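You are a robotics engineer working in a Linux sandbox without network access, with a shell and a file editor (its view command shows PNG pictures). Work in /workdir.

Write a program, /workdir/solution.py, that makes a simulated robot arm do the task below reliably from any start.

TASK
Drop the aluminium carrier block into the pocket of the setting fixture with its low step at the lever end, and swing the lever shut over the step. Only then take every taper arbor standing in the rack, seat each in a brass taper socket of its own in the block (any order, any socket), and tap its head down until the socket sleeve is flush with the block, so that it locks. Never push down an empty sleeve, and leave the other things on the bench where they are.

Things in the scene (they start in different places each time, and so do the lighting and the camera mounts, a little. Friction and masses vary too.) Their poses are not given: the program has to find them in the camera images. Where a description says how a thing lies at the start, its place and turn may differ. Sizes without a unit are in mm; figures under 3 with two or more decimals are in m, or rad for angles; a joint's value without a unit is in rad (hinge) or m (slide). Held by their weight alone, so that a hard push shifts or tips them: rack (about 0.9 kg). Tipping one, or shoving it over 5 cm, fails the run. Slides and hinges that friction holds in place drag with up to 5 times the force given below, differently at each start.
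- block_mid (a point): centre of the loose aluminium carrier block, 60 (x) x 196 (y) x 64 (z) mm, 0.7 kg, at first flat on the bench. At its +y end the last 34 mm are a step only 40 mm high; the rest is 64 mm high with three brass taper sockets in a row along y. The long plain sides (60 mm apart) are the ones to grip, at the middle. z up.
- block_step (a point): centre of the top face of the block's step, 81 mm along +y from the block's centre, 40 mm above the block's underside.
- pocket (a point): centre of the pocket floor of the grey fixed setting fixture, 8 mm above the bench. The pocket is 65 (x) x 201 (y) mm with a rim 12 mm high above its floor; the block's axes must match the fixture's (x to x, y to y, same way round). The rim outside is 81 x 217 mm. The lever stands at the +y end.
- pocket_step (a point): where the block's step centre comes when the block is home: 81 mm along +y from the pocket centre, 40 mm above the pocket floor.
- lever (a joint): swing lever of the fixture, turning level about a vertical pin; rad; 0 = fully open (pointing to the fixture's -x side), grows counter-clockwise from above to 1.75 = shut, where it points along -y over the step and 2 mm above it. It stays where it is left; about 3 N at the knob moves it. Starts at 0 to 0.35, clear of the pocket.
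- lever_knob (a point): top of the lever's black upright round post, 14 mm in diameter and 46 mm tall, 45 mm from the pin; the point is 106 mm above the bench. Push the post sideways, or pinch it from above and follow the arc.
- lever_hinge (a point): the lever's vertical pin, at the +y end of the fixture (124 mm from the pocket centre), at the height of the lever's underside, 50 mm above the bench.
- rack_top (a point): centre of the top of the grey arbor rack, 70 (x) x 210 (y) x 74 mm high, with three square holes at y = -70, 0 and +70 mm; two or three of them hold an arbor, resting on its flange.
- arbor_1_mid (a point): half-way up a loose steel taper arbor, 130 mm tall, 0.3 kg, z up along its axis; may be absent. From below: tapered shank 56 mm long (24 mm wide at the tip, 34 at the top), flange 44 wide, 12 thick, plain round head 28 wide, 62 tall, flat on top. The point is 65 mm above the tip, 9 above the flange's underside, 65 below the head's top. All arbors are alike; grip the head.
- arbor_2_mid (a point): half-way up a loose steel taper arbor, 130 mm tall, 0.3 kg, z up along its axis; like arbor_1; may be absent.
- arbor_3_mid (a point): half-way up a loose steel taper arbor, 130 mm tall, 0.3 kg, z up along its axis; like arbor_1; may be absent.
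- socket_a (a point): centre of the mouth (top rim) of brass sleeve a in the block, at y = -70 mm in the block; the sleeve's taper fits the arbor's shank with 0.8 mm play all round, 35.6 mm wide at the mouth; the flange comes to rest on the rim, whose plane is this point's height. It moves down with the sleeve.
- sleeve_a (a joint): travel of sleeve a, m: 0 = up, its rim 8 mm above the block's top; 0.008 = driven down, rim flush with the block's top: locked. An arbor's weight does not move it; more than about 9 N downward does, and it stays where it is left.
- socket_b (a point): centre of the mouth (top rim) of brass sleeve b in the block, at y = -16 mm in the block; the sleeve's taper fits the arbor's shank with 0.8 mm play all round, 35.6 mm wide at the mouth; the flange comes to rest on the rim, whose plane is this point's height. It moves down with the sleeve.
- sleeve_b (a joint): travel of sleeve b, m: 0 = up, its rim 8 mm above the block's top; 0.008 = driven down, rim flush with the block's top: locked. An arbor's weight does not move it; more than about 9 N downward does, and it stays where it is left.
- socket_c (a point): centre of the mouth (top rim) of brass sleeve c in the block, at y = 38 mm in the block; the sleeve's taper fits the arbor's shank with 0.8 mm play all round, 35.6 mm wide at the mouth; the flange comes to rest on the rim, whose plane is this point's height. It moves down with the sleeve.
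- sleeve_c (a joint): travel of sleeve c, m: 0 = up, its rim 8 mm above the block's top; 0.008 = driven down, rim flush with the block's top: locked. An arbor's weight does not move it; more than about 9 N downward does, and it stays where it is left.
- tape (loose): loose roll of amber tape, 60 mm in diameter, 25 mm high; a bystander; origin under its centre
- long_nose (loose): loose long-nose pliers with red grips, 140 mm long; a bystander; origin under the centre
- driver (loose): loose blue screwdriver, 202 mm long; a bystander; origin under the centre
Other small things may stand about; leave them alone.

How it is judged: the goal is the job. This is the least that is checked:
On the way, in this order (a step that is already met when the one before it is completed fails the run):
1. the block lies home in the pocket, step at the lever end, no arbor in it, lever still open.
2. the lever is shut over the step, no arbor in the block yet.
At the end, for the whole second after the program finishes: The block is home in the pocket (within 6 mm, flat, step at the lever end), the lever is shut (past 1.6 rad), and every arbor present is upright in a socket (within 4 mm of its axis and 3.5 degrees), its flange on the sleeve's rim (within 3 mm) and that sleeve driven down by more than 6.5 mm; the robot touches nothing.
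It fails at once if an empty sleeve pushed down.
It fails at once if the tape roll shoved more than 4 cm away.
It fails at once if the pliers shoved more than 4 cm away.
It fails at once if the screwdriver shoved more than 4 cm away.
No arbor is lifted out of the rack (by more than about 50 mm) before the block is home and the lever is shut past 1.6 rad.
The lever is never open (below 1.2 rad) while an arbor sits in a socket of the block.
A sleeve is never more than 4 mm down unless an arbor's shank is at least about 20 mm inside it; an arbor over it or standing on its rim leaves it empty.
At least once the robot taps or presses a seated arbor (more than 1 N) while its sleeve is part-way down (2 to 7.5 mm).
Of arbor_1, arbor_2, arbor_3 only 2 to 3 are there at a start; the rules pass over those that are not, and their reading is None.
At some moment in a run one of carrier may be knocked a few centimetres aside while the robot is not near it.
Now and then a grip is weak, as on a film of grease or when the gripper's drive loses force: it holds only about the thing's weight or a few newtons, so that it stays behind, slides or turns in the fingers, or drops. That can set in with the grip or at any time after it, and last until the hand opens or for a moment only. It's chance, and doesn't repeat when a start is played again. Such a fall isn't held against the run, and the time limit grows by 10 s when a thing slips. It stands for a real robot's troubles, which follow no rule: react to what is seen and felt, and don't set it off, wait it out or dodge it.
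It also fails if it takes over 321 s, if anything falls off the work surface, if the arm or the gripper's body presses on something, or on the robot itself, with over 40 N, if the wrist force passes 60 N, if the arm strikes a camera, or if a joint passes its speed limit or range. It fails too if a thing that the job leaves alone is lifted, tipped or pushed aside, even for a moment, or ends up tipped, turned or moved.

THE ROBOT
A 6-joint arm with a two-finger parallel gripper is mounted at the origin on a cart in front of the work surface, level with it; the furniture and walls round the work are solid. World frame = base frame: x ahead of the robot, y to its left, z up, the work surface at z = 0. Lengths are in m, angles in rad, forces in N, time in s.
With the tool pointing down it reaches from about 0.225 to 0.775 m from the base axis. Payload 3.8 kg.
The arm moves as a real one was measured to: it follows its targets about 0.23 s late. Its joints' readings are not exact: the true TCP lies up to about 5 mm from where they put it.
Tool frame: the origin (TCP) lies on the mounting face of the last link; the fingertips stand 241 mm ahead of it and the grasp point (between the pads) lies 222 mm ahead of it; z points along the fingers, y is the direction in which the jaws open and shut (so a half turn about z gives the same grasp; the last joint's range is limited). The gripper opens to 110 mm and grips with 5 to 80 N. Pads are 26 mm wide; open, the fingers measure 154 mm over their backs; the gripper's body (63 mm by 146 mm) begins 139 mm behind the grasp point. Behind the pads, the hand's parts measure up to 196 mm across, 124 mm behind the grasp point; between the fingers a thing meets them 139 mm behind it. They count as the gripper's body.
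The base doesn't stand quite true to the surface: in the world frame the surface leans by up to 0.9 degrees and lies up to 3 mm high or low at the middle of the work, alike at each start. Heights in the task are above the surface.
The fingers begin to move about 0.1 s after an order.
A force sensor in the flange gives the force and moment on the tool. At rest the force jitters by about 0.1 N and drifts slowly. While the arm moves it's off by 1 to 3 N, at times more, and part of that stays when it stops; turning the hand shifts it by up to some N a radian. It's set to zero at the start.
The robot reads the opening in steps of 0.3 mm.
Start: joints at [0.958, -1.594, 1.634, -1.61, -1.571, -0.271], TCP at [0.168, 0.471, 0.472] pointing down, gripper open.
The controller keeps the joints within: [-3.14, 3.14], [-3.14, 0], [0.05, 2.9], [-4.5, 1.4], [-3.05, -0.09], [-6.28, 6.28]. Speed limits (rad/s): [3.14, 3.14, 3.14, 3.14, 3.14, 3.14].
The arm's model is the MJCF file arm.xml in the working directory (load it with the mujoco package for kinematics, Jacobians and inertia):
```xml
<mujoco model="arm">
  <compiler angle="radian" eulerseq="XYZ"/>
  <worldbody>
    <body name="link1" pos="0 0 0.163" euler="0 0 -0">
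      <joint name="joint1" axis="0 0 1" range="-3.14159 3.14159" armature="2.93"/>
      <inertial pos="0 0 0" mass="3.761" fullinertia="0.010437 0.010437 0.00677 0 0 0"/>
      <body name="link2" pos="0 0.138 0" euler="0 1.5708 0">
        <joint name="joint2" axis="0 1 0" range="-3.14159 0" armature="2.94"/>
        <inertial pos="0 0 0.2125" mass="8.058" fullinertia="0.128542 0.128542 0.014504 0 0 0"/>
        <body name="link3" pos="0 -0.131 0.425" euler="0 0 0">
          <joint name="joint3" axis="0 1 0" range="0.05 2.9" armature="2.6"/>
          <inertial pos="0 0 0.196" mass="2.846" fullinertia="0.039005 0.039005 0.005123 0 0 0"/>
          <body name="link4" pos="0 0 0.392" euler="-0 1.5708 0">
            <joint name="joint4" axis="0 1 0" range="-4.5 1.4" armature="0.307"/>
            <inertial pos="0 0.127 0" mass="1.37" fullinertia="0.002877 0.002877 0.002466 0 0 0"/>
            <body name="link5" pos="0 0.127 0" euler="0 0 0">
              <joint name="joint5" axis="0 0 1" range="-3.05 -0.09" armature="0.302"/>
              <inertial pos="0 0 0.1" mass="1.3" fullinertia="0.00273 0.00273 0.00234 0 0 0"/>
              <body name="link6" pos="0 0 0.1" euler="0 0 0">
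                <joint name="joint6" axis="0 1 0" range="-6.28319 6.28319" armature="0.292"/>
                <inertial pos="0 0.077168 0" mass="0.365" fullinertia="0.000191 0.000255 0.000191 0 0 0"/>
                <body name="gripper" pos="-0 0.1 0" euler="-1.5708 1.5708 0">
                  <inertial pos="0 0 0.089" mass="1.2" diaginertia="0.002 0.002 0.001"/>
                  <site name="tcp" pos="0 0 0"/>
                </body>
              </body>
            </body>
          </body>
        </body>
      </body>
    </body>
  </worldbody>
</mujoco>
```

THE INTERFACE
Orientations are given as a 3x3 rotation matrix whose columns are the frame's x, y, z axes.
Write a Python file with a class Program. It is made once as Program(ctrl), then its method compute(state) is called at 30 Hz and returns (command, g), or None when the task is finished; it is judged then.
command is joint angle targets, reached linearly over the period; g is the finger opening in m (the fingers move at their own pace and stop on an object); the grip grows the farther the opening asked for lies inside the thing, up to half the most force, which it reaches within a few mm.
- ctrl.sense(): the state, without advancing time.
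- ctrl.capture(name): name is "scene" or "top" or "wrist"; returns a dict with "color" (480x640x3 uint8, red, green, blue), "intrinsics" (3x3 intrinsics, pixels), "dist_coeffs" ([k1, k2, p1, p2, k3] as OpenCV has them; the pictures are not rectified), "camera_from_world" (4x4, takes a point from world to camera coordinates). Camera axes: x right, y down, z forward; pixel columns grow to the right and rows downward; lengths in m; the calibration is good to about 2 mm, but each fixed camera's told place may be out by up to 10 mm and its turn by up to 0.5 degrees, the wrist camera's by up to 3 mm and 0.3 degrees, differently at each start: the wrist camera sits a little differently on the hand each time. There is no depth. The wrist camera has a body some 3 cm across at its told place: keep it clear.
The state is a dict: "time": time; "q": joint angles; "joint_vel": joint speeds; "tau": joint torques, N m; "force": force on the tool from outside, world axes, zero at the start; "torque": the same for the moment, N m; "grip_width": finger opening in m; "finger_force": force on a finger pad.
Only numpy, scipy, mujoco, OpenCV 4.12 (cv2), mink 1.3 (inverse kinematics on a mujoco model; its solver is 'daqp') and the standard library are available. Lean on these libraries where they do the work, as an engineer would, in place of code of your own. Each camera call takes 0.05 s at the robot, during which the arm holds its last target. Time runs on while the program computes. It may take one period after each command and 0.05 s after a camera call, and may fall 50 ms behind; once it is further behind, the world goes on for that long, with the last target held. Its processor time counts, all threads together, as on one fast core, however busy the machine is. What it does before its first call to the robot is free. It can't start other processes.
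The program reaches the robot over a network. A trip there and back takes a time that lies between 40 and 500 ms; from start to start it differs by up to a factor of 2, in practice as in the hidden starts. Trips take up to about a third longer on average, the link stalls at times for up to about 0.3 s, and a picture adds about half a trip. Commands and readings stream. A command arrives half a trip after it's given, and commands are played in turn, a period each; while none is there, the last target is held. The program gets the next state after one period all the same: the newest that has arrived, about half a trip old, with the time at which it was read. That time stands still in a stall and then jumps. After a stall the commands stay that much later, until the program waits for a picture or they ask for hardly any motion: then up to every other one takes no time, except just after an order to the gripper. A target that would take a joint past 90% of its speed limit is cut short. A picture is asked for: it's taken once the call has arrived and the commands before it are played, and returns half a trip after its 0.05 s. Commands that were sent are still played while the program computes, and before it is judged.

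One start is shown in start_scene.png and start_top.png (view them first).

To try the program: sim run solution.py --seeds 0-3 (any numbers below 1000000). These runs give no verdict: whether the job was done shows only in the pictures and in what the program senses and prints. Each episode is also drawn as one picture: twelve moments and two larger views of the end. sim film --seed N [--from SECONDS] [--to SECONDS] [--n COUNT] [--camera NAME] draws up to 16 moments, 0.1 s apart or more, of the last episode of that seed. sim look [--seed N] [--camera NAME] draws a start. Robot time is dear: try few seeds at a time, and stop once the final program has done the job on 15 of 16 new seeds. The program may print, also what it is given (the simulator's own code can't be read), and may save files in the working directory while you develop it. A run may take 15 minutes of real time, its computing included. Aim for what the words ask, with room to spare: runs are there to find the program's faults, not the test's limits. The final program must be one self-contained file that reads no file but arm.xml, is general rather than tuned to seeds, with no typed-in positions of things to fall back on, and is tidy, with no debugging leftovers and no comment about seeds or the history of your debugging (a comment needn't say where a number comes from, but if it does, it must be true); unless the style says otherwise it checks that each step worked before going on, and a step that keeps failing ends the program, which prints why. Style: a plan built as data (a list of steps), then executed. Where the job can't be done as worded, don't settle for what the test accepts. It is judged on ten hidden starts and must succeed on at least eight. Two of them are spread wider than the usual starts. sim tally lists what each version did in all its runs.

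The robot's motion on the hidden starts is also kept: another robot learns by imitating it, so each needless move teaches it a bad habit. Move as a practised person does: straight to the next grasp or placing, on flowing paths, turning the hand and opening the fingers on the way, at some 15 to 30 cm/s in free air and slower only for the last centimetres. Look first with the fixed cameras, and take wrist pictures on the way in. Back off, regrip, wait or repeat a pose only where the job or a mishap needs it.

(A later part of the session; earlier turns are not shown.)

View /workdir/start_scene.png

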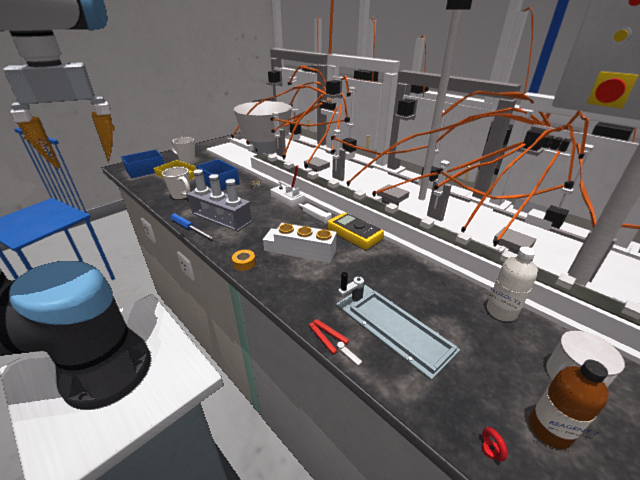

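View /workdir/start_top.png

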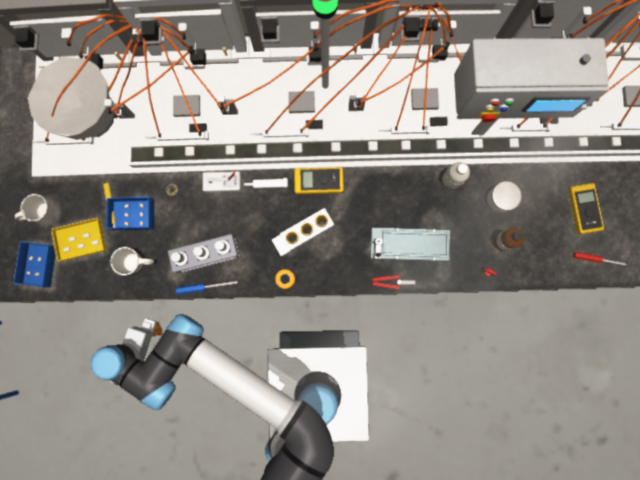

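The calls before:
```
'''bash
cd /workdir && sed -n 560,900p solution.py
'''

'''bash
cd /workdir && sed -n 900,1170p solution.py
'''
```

```text
        self.state = state
        self.measured.update(state["q"])
        if fresh:
            self.trace.append((self.hand[2, 3], state["force"][2]))

    @staticmethod
    def hand_of(configuration):
        return configuration.get_transform_frame_to_world("tcp", "site").as_matrix() @ frame(GRASP_AHEAD * UP)

    @property
    def hand(self):
        return self.hand_of(self.measured)

    @property
    def target(self):
        return self.hand_of(self.ordered)

    @property
    def width(self):
        return self.state["grip_width"]

    def calibrate_camera(self):
        asked = self.ctrl.sense()["time"]
        shot = self.ctrl.capture("wrist")
        self.trip = (self.ctrl.sense()["time"] - asked - 0.05) / 1.5
        self.correction = wrist_correction(shot, self.hand, self.opening)
        self.camera_from_hand = self.correction @ shot["camera_from_world"] @ self.hand

    def look(self):
        shot = self.ctrl.capture("wrist")
        self.update(self.ctrl.sense())
        return Picture(shot, self.correction, self.camera_from_hand, self.width)

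    def last_joint_at(self, position, turn):
        """Roughly where the last joint stands once the hand has gone to a position, turning by so much."""
        here = self.target[:2, 3]
        return self.ordered.q[5] + np.arctan2(position[1], position[0]) - np.arctan2(here[1], here[0]) - turn

    def reaches(self, pose):
        """Whether the hand can take a pose with the elbow neither stretched nor folded."""
        trial = mink.Configuration(self.ordered.model, self.ordered.q)
        self.task.set_target(mink.SE3.from_matrix(pose @ frame(-GRASP_AHEAD * UP)))
        for _ in range(30):
            trial.integrate_inplace(mink.solve_ik(trial, [self.task], 1.0, "daqp", 1e-3, limits=self.limits), 0.3)
        return np.allclose(self.hand_of(trial), pose, atol=0.002) and 0.5 < trial.q[2] < 2.55

    def command(self, pose, lead):
        before = self.ordered.q
        self.task.set_target(mink.SE3.from_matrix(pose @ frame(-GRASP_AHEAD * UP)))
        for _ in range(2):
            step = mink.solve_ik(self.ordered, [self.task], 1.0, "daqp", 1e-5, limits=self.limits)
            self.ordered.integrate_inplace(step, 1.0)
        return self.ordered.q + (self.ordered.q - before) * lead / DT, self.opening

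    def move(self, *vias, abort=lambda: False, blend=7, lead=SERVO_LAG):
        """One flowing path through the vias, corners rounded. It brakes to a stop once abort() is true."""
        def coordinates(pose):
            return np.r_[pose[:3, 3], Rotation.from_matrix(pose[:3, :3] * [1, -1, -1]).as_euler("ZYX")]

        knots, times = [coordinates(self.target)], [0.0]
        for via in vias:
            knot = coordinates(via.pose)
            knot[3] = nearest_turn(knot[3], knots[-1][3], 2 * np.pi)
            last_joint = self.last_joint_at(knot, knot[3] - knots[0][3])
            if abs(last_joint) > (3.5 if abs(knot[3] - knots[-1][3]) > 2.0 else 6.0):
                knot[3] += 2 * np.pi * np.sign(last_joint)
            step = knot - knots[-1]
            times.append(times[-1] + max(norm(step[:3]) / via.speed, norm(step[3:]) / TURN_RATE, 1e-3))
            knots.append(knot)
        clock = np.arange(2 - blend, np.ceil(times[-1] / DT) + blend) * DT
        path = np.stack([np.interp(clock, times, column) for column in np.transpose(knots)], axis=1)
        for _ in range(2):
            path = uniform_filter1d(path, blend, axis=0, mode="nearest")
        tick, pace = 0.0, 1.0
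        while tick <= len(path) - 1 and pace > 0:
            for via in vias[:max(1, np.searchsorted(times, clock[int(tick)]))]:
                self.opening = self.opening if via.opening is None else via.opening
            point = np.array([np.interp(tick, range(len(path)), column) for column in path.T])
            pose = frame(point[:3], rotvec=Rotation.from_euler("ZYX", point[3:]).as_rotvec()) @ hand_down(0, 0.0)
            yield self.command(pose, lead)
            if pace < 1 or abort():
                pace -= 0.125
            tick += pace

    def hold(self, seconds, until=lambda: False):
        for _ in range(round(seconds / DT)):
            if until():
                return
            yield self.ordered.q, self.opening

    def settle(self):
        """Hold until the readings have caught up with the commands and the hand no longer rises or sinks."""
        caught_up = self.state["time"] + self.trip + 0.25
        yield from self.hold(2.0, lambda: self.state["time"] > caught_up
                             and abs(self.trace[-1][0] - self.trace[-4][0]) < 0.0002)

    def grip(self, width):
        """Close on a thing of a known width."""
        self.opening = width - 0.010
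        yield from self.hold(1.8, lambda: self.width < width + 0.002 and self.state["finger_force"] > 1)
        if not self.holds(width):
            raise Mishap(f"the fingers closed to {self.width * 1000:.0f} mm, not {width * 1000:.0f}")

    def release(self, opening):
        self.opening = opening
        yield from self.hold(0.1)

    def holds(self, width):
        return self.opening < width and abs(self.width - width) < 0.006


# ---------------------------------------------------------------- the job

BLOCK_GRIP = 0.046           # height of the grasp point on the block
ARBOR_GRIP = 0.040           # and on an arbor
KNOB_GRIP = 0.105            # and on the lever's knob: the fingertips stay above the sleeves
MOUTH = BLOCK_TOP + SLEEVE_TRAVEL
VIEW = 0.22                  # height of the grasp point for a look at the whole rack or block
CLEARANCE = 0.022
CLUTTER_TOP = 0.18           # the block passes this high where other things may stand
FINGER_STIFFNESS = 20e3      # N/m: the give that the joint readings do not show
PRESS_STIFFNESS = 10e3       # N/m: arm and fingers together, on the high side
SLEEVE_DRAG, PRESS_LIMIT = 45.0, 52.0
TRIES = 4


@dataclass
class Step:
    """An entry of the plan. After a mishap the remedy runs, and the plan resumes so many steps back."""
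    name: str
    action: callable
    remedy: "Step" = None
    back: int = 0


class Program:
    def __init__(self, ctrl):
        self.ctrl = ctrl
        self.arm = Arm(ctrl)
        self.aside = self.arm.target         # where the arm does not hide the bench
        self.first_view = None
        self.block = self.fixture = self.rack = None
        self.lever = 0.2
        self.arbor_count = 0
        self.racked = []                     # poses of the arbors in the rack
        self.fallen = None                   # pose of an arbor that lies on the bench
        self.filled = set()                  # the sockets that hold an arbor, by their y
        self.socket = None                   # the socket being filled
        self.held = None                     # pose of what is held, in the hand's frame
        find_block_again = Step("find the block again", self.find_block_again)
        self.run = self.execute([
            Step("survey the bench", self.survey),
            Step("grasp the block", self.grasp_block, find_block_again),
            Step("drop the block into the pocket", self.place_block, find_block_again, back=1),
            Step("see the block home", self.check_block, find_block_again, back=2),
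            Step("shut the lever", self.shut_lever),
            Step("count the arbors", self.plan_arbors),
            Step("withdraw and check the job", self.withdraw),
        ])

    def compute(self, state):
        self.arm.update(state)
        return next(self.run, None)

    def execute(self, plan):
        """Work through the plan. A step may return further steps, which come next."""
        index, remedy, failures = 0, None, Counter()
        while index < len(plan):
            step = remedy or plan[index]
            try:
                further = yield from step.action()
            except Mishap as mishap:
                print(f"{self.arm.state['time']:5.1f} s  {step.name}: {mishap}")
                failures[step.name] += 1
                if failures[step.name] == TRIES:
                    print(f"Giving up: could not {step.name} in {TRIES} tries: {mishap}.")
                    return
                remedy = remedy or step.remedy
                index -= step.back
                continue
            print(f"{self.arm.state['time']:5.1f} s  {step.name}: done")
            if remedy:
                remedy = None
            else:
                index += 1
                plan[index:index] = further or []

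    # ---- what is known of the bench

    @property
    def pocket(self):
        return self.fixture @ frame(POCKET_FLOOR * UP)

    @property
    def aslant(self):
        """Whether the held thing's axis is far from the hand's."""
        return abs(self.held[2, 2]) < 0.85

    def block_is_home(self):
        error = inv(self.pocket) @ self.block
        return max(norm(error[:2, 3]), error[2, 3]) < 0.006 and abs(yaw_of(error)) < 0.05 and tilt_of(error) < 0.04

    def arbors(self):
        seated = [self.block @ frame((0, y, MOUTH if y == self.socket else BLOCK_TOP)) for y in self.filled]
        return self.racked + seated

    def things(self, but=None):
        known = [("block", self.block), ("fixture", self.fixture), ("lever", lever_pose(self.fixture, self.lever)),
                 ("rack", self.rack), *(("arbor", pose) for pose in self.arbors())]
        return [(kind, pose) for kind, pose in known if kind != but]

    # ---- paths

    def across(self, thing, point):
        """The hand pointing down at a point of a thing, jaws along the thing's x, turned as little as possible."""
        return hand_down(apply(thing, point), nearest_turn(yaw_of(thing) + np.pi / 2, yaw_of(self.arm.target)))

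    def over_to(self, goal, hang=TIP, radius=0.05, opening=None):
        """Vias up and across to above a goal, for a load of some radius that hangs below the grasp point."""
        start = self.arm.target
        path = np.linspace(start[:2, 3], goal[:2, 3], 60)
        tops = [(apply(lever_pose(self.fixture, self.lever), (KNOB_ARM, 0, KNOB_TOP)), KNOB_R),
                *((apply(pose, HEAD_TOP * UP), FLANGE_R) for pose in self.arbors())]
        in_the_way = [top[2] for top, size in tops if norm(path - top[:2], axis=1).min() < radius + size + 0.012]
        height = max([POCKET_FLOOR + MOUTH, *in_the_way]) + CLEARANCE + hang
        up, over = (raised(pose, max(height - pose[2, 3], 0)) for pose in (start, goal))
        return [Via(up), Via(over, opening=opening)]

    def carry(self, width, *vias, blend=7):
        """Move with a thing in the fingers; stop if it is lost."""
        yield from self.arm.move(*vias, abort=lambda: not self.arm.holds(width), blend=blend)
        if not self.arm.holds(width):
            raise Mishap("it slipped out of the fingers")

    def look_from(self, view, opening=0.08):
        yield from self.arm.move(*self.over_to(view, opening=opening))
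        return self.arm.look()

    # ---- reading wrist pictures

    def refine(self, picture, kind, guess, reach, spread=STANDING, rises=(0.0,), held=()):
        """A thing's pose, searched for within some reach of a guess, at one or more heights."""
        def seen(at):
            edges = [EDGES[kind]]
            for y in self.filled if kind == "block" else ():         # its arbors move with it
                edges.append(arbor_edges(at @ frame((0, y, BLOCK_TOP)), picture.eye)[::3])
                edges[-1][:, :3] += (0, y, BLOCK_TOP)
            return picture.in_sight(np.vstack(edges), at, [*self.things(but=kind), (kind, at), *held])

        turns = (0,)
        if reach > 0.01:
            guess = picture.search(seen(guess), guess, reach, gaps=(2, 8))
            reach, turns = 0.01, (-0.012, 0, 0.012)
        levels = [raised(guess, rise) for rise in rises]
        starts = [picture.search(seen(at), at, reach, turns, step=0.0015) for at in levels]
        # Edges across a thing lie close together, so the search may be one edge out along it.
        starts += [guess, *(starts[0] @ frame((0, slip, 0)) for slip in (-0.003, 0.003))]
        pose, share = max((picture.fit(seen(start), start, spread) for start in starts), key=lambda fit: fit[1])
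        if share < 0.5:
            raise Mishap(f"the {kind} is not seen where it should be")
        return pose

    def locate_held(self, picture, kind):
        """The pose of the thing in the fingers, which may have slid down or even turned about the jaws' axis."""
        def seen(at):
            arbor_model = arbor_outline if self.aslant else arbor_edges
            edges = BLOCK_EDGES if kind == "block" else arbor_model(at, picture.eye)
            return picture.in_sight(edges, at, [(kind, at)])

        def best_fit(slides, pitches, reach):
            shifts = np.array([frame((0, y, 0)) for y in np.arange(-reach, reach, 0.0006)])
            guesses = []
            for slide, pitch in product(slides, np.radians(pitches)):
                moved = frame(rotvec=(0, pitch, 0)) @ self.held @ frame(-slide * UP)
                middle, candidates = picture.hand @ moved, picture.hand @ moved @ shifts
                scores = picture.scores(seen(middle), middle, candidates, clear=0.12)
                guesses.append((scores.max(), candidates[scores.argmax()]))
            guesses.sort(key=lambda guess: -guess[0])
            reaches = (8, 5, 3, 2) if kind == "block" else (4, 3, 2)
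            fits = [picture.fit(seen(guess), guess, GRIPPED, reaches) for _, guess in guesses[:6]]
            return max(fits, key=lambda fit: fit[1])

        pose, share = best_fit(np.arange(-0.003, 0.05, 0.003), [0], 0.004)
        if share < 0.8:
            turned, turned_share = best_fit(np.arange(-0.006, 0.05, 0.006), np.arange(-36, 37, 3), 0.01)
            if turned_share > max(0.75, share + 0.15):
                pose, share = turned, turned_share
        if share < 0.45:
            raise Mishap(f"the {kind} is not seen in the fingers")
        self.held = inv(picture.hand) @ pose
        return pose

    def locate_block(self, picture):
        """Find the loose block, which may have been knocked aside or have fallen onto something."""
        def fitted(guess, spread):
            edges = picture.in_sight(BLOCK_EDGES, guess, [("block", guess)])
            return picture.fit(edges, guess, spread, (10, 6, 4, 3, 2))

        guess = find_block(picture)
        pose, share = fitted(self.block if guess is None else guess, STANDING)
        if share < 0.85:
            guesses = [guess, *(find_block(picture, base) for base in (0.02, 0.04))]
            turns = np.linspace(-0.2, 0.2, 5)
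            guesses.append(picture.search(picture.in_sight(BLOCK_EDGES, self.block), self.block, 0.05, turns))
            fits = [fitted(fitted(guess, FALLEN)[0], FALLEN) for guess in guesses if guess is not None]
            pose, share = max([(pose, share + 0.05), *fits], key=lambda fit: fit[1])
        if share < 0.6:
            raise Mishap("the block is not seen standing upright")
        self.block = pose

    def standing_arbors(self, picture, places):
        """The poses of the arbors that stand at some places."""
        found = []
        for place in places:
            model = picture.in_sight(arbor_edges(place, picture.eye), place, [("arbor", pose) for pose in places])
            pose, share = picture.fit(model, picture.search(model, place, 0.004, step=0.001), UPRIGHT, (3, 2))
            if share > 0.4:
                found.append(pose)
        return found

    def locate_rack(self, picture):
        self.rack = self.refine(picture, "rack", self.rack, 0.026)
        return [self.rack @ frame((0, y, RACK_TOP)) for y in HOLE_Y]

    def inspect_rack(self):
        picture = yield from self.look_from(self.across(self.rack, VIEW * UP))
        self.racked = self.standing_arbors(picture, self.locate_rack(picture))

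    def inspect_sockets(self):
        """Look whether an arbor has fallen into a free socket."""
        picture = yield from self.look_from(self.across(self.block, VIEW * UP))
        self.block = self.refine(picture, "block", self.block, 0.006, IN_POCKET)
        for y in set(SOCKET_Y) - self.filled:
            rim = circle((0, y, MOUTH), SOCKET_R, 0)[None, :, :3]
            red, _, blue = sample(picture.color, picture.project(apply(self.block, rim)))[0].T
            if np.mean(red > 1.6 * blue) > 0.25:     # bare brass
                continue
            for sunk in (0, SLEEVE_TRAVEL / 2, SLEEVE_TRAVEL):
                if self.standing_arbors(picture, [self.block @ frame((0, y, MOUTH - sunk))]):
                    self.socket = y
                    self.filled.add(y)
```

```text
                    self.filled.add(y)
                    return

    def inspect_bench(self):
        """Look from above for an arbor lying on the bench."""
        top = yield from self.look_from_above()
        covered = [apply(self.block, BLOCK_EDGES[:, :3]), apply(self.rack, RACK_EDGES[:, :3])]
        self.fallen = find_fallen_arbor(top, self.first_view, covered)

    def look_from_above(self):
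        yield from self.arm.move(*self.over_to(self.aside))
        return Picture(self.ctrl.capture("top"))

    # ---- the block

    def survey(self):
        top = self.first_view = Picture(self.ctrl.capture("top"))
        self.arm.calibrate_camera()
        self.block = find_block(top)
        if self.block is None:
            raise Mishap("the block is not in sight")
        self.fixture = find_fixture(top)
        self.rack = find_rack(top, [self.block, self.fixture])
        self.racked = [self.rack @ frame((0, y, RACK_TOP)) for y in HOLE_Y]      # full until counted
        yield from self.arm.hold(DT)

    def choose_block_grip(self, picture):
        """A hand pose and an opening: low and at the block's middle, unless a neighbour leaves no room there."""
        grips = [(self.across(self.block, (0, shift, height)), opening) for shift, height, opening in
                 product((0, -0.012, 0.012, -0.024, 0.024, -0.04, 0.04), (BLOCK_GRIP, 0.054, 0.062), (0.076, 0.067))]
        if SOLIDS.room(*grips[0], [("rack", self.rack)]) < 0.035:
            with suppress(Mishap):
                self.racked = self.locate_rack(picture)
        if SOLIDS.room(*grips[0], [("lever", lever_pose(self.fixture, self.lever))]) < 0.035:
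            with suppress(Mishap):
                self.fixture = self.refine(picture, "fixture", self.fixture, 0.026, ON_BENCH)
                self.read_lever(picture)
        rooms = [min(SOLIDS.room(*grip, self.things(but="block")), 0.002) for grip in grips]
        if max(rooms) < -0.006:
            raise Mishap("there is no room for the fingers")
        return grips[np.argmax(rooms)]

    def grasp_block(self):
        arm = self.arm
        if self.held is not None:
            return
        # The camera goes to the step's end, from where it sees most of the pocket later on.
        yaw = yaw_of(self.block) - np.pi / 2
        picture = yield from self.look_from(hand_down((*self.block[:2, 3], 0.19), yaw), 0.10)
        self.locate_block(picture)
        if self.block_is_home():
            return
        grasp, opening = self.choose_block_grip(picture)
        above = raised(grasp, 0.11 if apart(grasp, picture.hand) < 0.02 else 0.135)
        yield from arm.move(Via(above, opening=opening), Via(raised(grasp, 0.02)), Via(grasp, 0.12))
        yield from arm.grip(2 * BLOCK_X)
        self.held = inv(grasp) @ self.block

    def place_block(self):
        arm, width, radius = self.arm, 2 * BLOCK_X, np.hypot(BLOCK_X, BLOCK_Y) + 0.01
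        if self.held is None:
            return

        def aim(*search):
            picture = arm.look()
            self.block = self.locate_held(picture, "block")
            self.fixture = self.refine(picture, "fixture", self.fixture, *search)
            return self.pocket @ inv(self.held)

        # Come in a little to one side, where the block does not hide the fixture from the camera.
        beside = apply(self.fixture, (0.075, 0.04, CLUTTER_TOP + self.held[2, 3]))
        view = hand_down(beside, yaw_of(self.fixture) - np.pi / 2)
        yield from self.carry(width, *self.over_to(view, self.held[2, 3], radius))
        home = aim(0.03, ON_BENCH)
        yield from self.carry(width, Via(raised(home, CLUTTER_TOP - 0.03)), Via(raised(home, 0.026)))
        home = aim(0.006, KNOWN, (0, -0.006, 0.006))
        yield from self.carry(width, Via(raised(home, 0.018), SLOW), Via(raised(home, 0.003), 0.04), blend=4)
        yield from arm.release(0.069)
        self.block, self.held = self.pocket, None

    def find_block_again(self):
        arm = self.arm
        if arm.holds(2 * BLOCK_X):
            return
        self.held = None
        yield from arm.release(0.076)
        picture = yield from self.look_from(hand_down((*arm.hand[:2, 3], VIEW), yaw_of(arm.target)), 0.11)
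        with suppress(Mishap):
            return self.locate_block(picture)
        block = find_block((yield from self.look_from_above()))
        if block is None:
            raise Mishap("the block is not seen standing upright")
        self.block = block

    # ---- the lever

    def at_knob(self, angle):
        """The hand round the knob; it turns part of the way with the lever and ends square to the block."""
        knob = apply(lever_pose(self.fixture, angle), (KNOB_ARM, 0, KNOB_GRIP))
        yaw = yaw_of(self.fixture) + np.pi / 2 + 0.6 * (angle - LEVER_SHUT)
        return hand_down(knob, nearest_turn(yaw, yaw_of(self.arm.target)))

    def read_lever(self, picture):
        self.lever, _ = find_lever(picture, self.fixture, np.arange(-0.1, 1.95, 0.02))

    def check_block(self):
        picture = yield from self.look_from(raised(self.at_knob(self.lever), 0.045), 0.072)
        self.fixture = self.refine(picture, "fixture", self.fixture, 0.004, KNOWN)
        self.block = self.refine(picture, "block", self.block, 0.006)
        self.read_lever(picture)
        if not self.block_is_home():
            raise Mishap("it does not lie flat in the pocket")

    def shut_lever(self):
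        arm = self.arm
        yield from arm.move(Via(self.at_knob(self.lever), 0.15, 0.034), blend=5)
        arm.opening = 2 * KNOB_R + 0.002
        give = 0.004 / KNOB_ARM              # play in the fingers and the arm's own give
        arc = np.linspace(self.lever, LEVER_SHUT + give, 12)[1:]
        yield from arm.move(*(Via(self.at_knob(angle), 0.08) for angle in arc))
        yield from arm.release(0.04)
        self.read_lever(arm.look())
        if self.lever < 1.65:
            raise Mishap(f"it stands at {self.lever:.2f} rad")

    # ---- the arbors

    def plan_arbors(self):
        yield from self.inspect_rack()
        self.arbor_count = len(self.racked)
        if self.arbor_count < 2:
            raise Mishap("fewer than two are seen")
        find_again = Step("find the arbor again", self.find_arbor_again)
        return [step for n in range(1, self.arbor_count + 1) for step in (
            Step(f"grasp arbor {n}", self.grasp_arbor, find_again),
            Step(f"seat arbor {n}", self.seat_arbor, find_again, back=1),
            Step(f"tap arbor {n} down", self.tap_arbor, find_again, back=2))]

    def grasp_arbor(self):
        if self.held is not None or self.socket is not None:
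            return
        if self.fallen is not None:
            return (yield from self.grasp_fallen_arbor())
        self.racked.sort(key=lambda pose: apart(pose, self.block))
        grasp = self.across(self.racked[0], ARBOR_GRIP * UP)
        yield from self.arm.move(*self.over_to(grasp, opening=0.05), Via(raised(grasp, 0.02)), Via(grasp, 0.12))
        yield from self.arm.grip(2 * HEAD_R)
        self.held = inv(grasp) @ self.racked.pop(0)

    def grasp_fallen_arbor(self):
        """Grip the head aslant, so that the hand can stand the arbor up by leaning the other way."""
        arm = self.arm
        yaw = nearest_turn(yaw_of(self.fallen) - np.pi / 2, yaw_of(arm.target))
        picture = yield from self.look_from(hand_down((*self.fallen[:2, 3], 0.15), yaw), 0.11)
        arbor = self.fallen = fit_fallen_arbor(picture, self.fallen)
        level = hand_down(apply(arbor, 0.046 * UP) + 0.005 * UP, yaw_of(arbor) - np.pi / 2)
        grasp = self.roomiest([level @ frame(rotvec=(0, -lean, 0)) for lean in np.radians((45, 35, 25))], 0.042)
        before = grasp @ frame(-0.05 * UP)
        yield from arm.move(*self.over_to(before, opening=0.042), Via(before), Via(grasp, SLOW))
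        yield from arm.grip(2 * HEAD_R)
        self.held, self.fallen = inv(grasp) @ arbor, None

    def roomiest(self, hands, opening):
        """The first of some leaning hand poses that has room and is within reach, or else the least cramped."""
        rooms = [min(SOLIDS.room(hand, opening, self.things()), 0.004) for hand in hands]
        for room, hand in sorted(zip(rooms, hands), key=lambda option: -option[0]):
            flange = apply(hand, -GRASP_AHEAD * UP)
            if room > -0.003 and norm(flange[:2]) < REACH[1] - 0.06 and self.arm.reaches(hand):
                return hand
        raise Mishap("there is no room for the hand")

    def seat_arbor(self):
        arm, width = self.arm, 2 * HEAD_R
        if self.held is None:
            return
        # The socket farthest from the rack comes first, so that no arbor is carried over another.
        socket = max(set(SOCKET_Y) - self.filled, key=lambda y: apart(self.block @ frame((0, y, 0)), self.rack))
        mouth = (0, socket, MOUTH)
        if not self.aslant:
            home = raised(self.across(self.block, mouth), self.held[2, 3])
        else:
            hands = [self.block @ frame(mouth, spin) @ inv(self.held) for spin in np.radians(np.arange(0, 360, 20))]
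            hands.sort(key=lambda hand: abs(norm(apply(hand, -GRASP_AHEAD * UP)[:2]) - EASY_REACH))
            home = self.roomiest(hands, 0.04)
        yield from self.carry(width, *self.over_to(home, ARBOR_GRIP + SHANK, 0.017))
        picture = arm.look()
        arbor = self.locate_held(picture, "arbor")
        if not self.aslant:
            self.block = self.refine(picture, "block", self.block, 0.006, IN_POCKET, held=[("arbor", arbor)])
        seat = frame(apply(self.block, mouth), yaw_of(arbor))
        home = seat @ inv(self.held)
        vias = [Via(raised(home, SHANK + 0.012), 0.15)]
        if abs(self.held[2, 2]) < 0.998:     # not gripped straight: feel whether the tip has found the mouth
            arm.trace.clear()
            yield from self.carry(width, *vias, Via(raised(home, SHANK - 0.003), 0.04))
            yield from arm.settle()
            forces = np.array(arm.trace)[:, 1]
            if np.median(forces[-3:]) - np.median(forces) > 4:
                raise Mishap("its tip stands on the sleeve's rim")
            vias = []
        # The grip is eased near the seat, so that the socket can straighten the arbor.
        yield from self.carry(width, *vias, Via(raised(home, 0.04), 0.15),
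                              Via(raised(home, 0.015), 0.15, width - 0.002), Via(raised(home, 0.001), SLOW))
        yield from arm.release(0.04)
        if self.aslant:
            yield from arm.move(Via(home @ frame(-0.06 * UP)), Via(raised(home, 0.09)))
        self.socket, self.held = socket, None
        self.filled.add(socket)

    def tap_arbor(self):
        """Drive the head down with the shut fingertips until the force rises above the sleeve's drag."""
        arm = self.arm
        touch = self.across(self.block, (0, self.socket, MOUTH + HEAD_TOP + TIP))
        yield from arm.move(Via(raised(touch, 0.010)), blend=5)
        arm.opening = 0.004
        yield from arm.hold(0.1)
        arm.trace.clear()
        depth = SLEEVE_TRAVEL + 0.004
        for _ in range(10):
            yield from arm.move(Via(raised(touch, -depth), 0.04), blend=4, lead=0.0)
            yield from arm.settle()
            heights, forces = np.transpose(arm.trace)
            forces -= np.median(forces[heights > touch[2, 3] + 0.002])
            travels = touch[2, 3] - heights - forces / FINGER_STIFFNESS
            force, travel = np.median(forces[-3:]), travels[-1]
            contact = travels[forces < 3].max()
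            drag = forces[travels > np.clip(contact + 0.002, 0.003, 0.007)].min(initial=SLEEVE_DRAG)
            flush = force > min(drag + 5, SLEEVE_DRAG) and travel > SLEEVE_TRAVEL / 2
            if flush or not 3 < force < SLEEVE_DRAG:
                break
            remaining = SLEEVE_TRAVEL - (travel - min(contact, 0.003))
            depth += min(max(0.0015, remaining + 0.002), (PRESS_LIMIT - force) / PRESS_STIFFNESS)
        if not flush:
            yield from arm.move(Via(raised(touch, 0.010)), blend=4)
            self.filled.remove(self.socket)
            self.socket = None
            raise Mishap(f"the head went down {travel * 1000:.1f} mm under {force:.0f} N")
        self.socket = None

    def find_arbor_again(self):
        """Look in the rack, in the sockets and on the bench, the likeliest place first."""
        arm = self.arm
        if arm.holds(2 * HEAD_R):
            return
        self.held = self.fallen = None
        lost_at = arm.hand
        yield from arm.release(0.05)
        looks = [(apart(lost_at, self.rack), self.inspect_rack), (apart(lost_at, self.block), self.inspect_sockets),
                 (0.11, self.inspect_bench)]
        for _, look in sorted(looks, key=lambda entry: entry[0]):
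            yield from look()
            if self.fallen is not None or len(self.arbors()) == self.arbor_count:
                return
        raise Mishap("it is neither in the rack nor in a socket, nor lying free on the bench")

    def withdraw(self):
        picture = yield from self.look_from(self.across(self.block, (0, SOCKET_Y[1], VIEW - 0.01)))
        self.fixture = self.refine(picture, "fixture", self.fixture, 0.004, KNOWN)
        self.block = self.refine(picture, "block", self.block, 0.006)
        self.read_lever(picture)
        if not self.block_is_home() or self.lever < 1.6:
            raise Mishap("the block or the lever has moved")
        if len(self.standing_arbors(picture, self.arbors())) < self.arbor_count:
            raise Mishap("an arbor is not seen in its socket")
```

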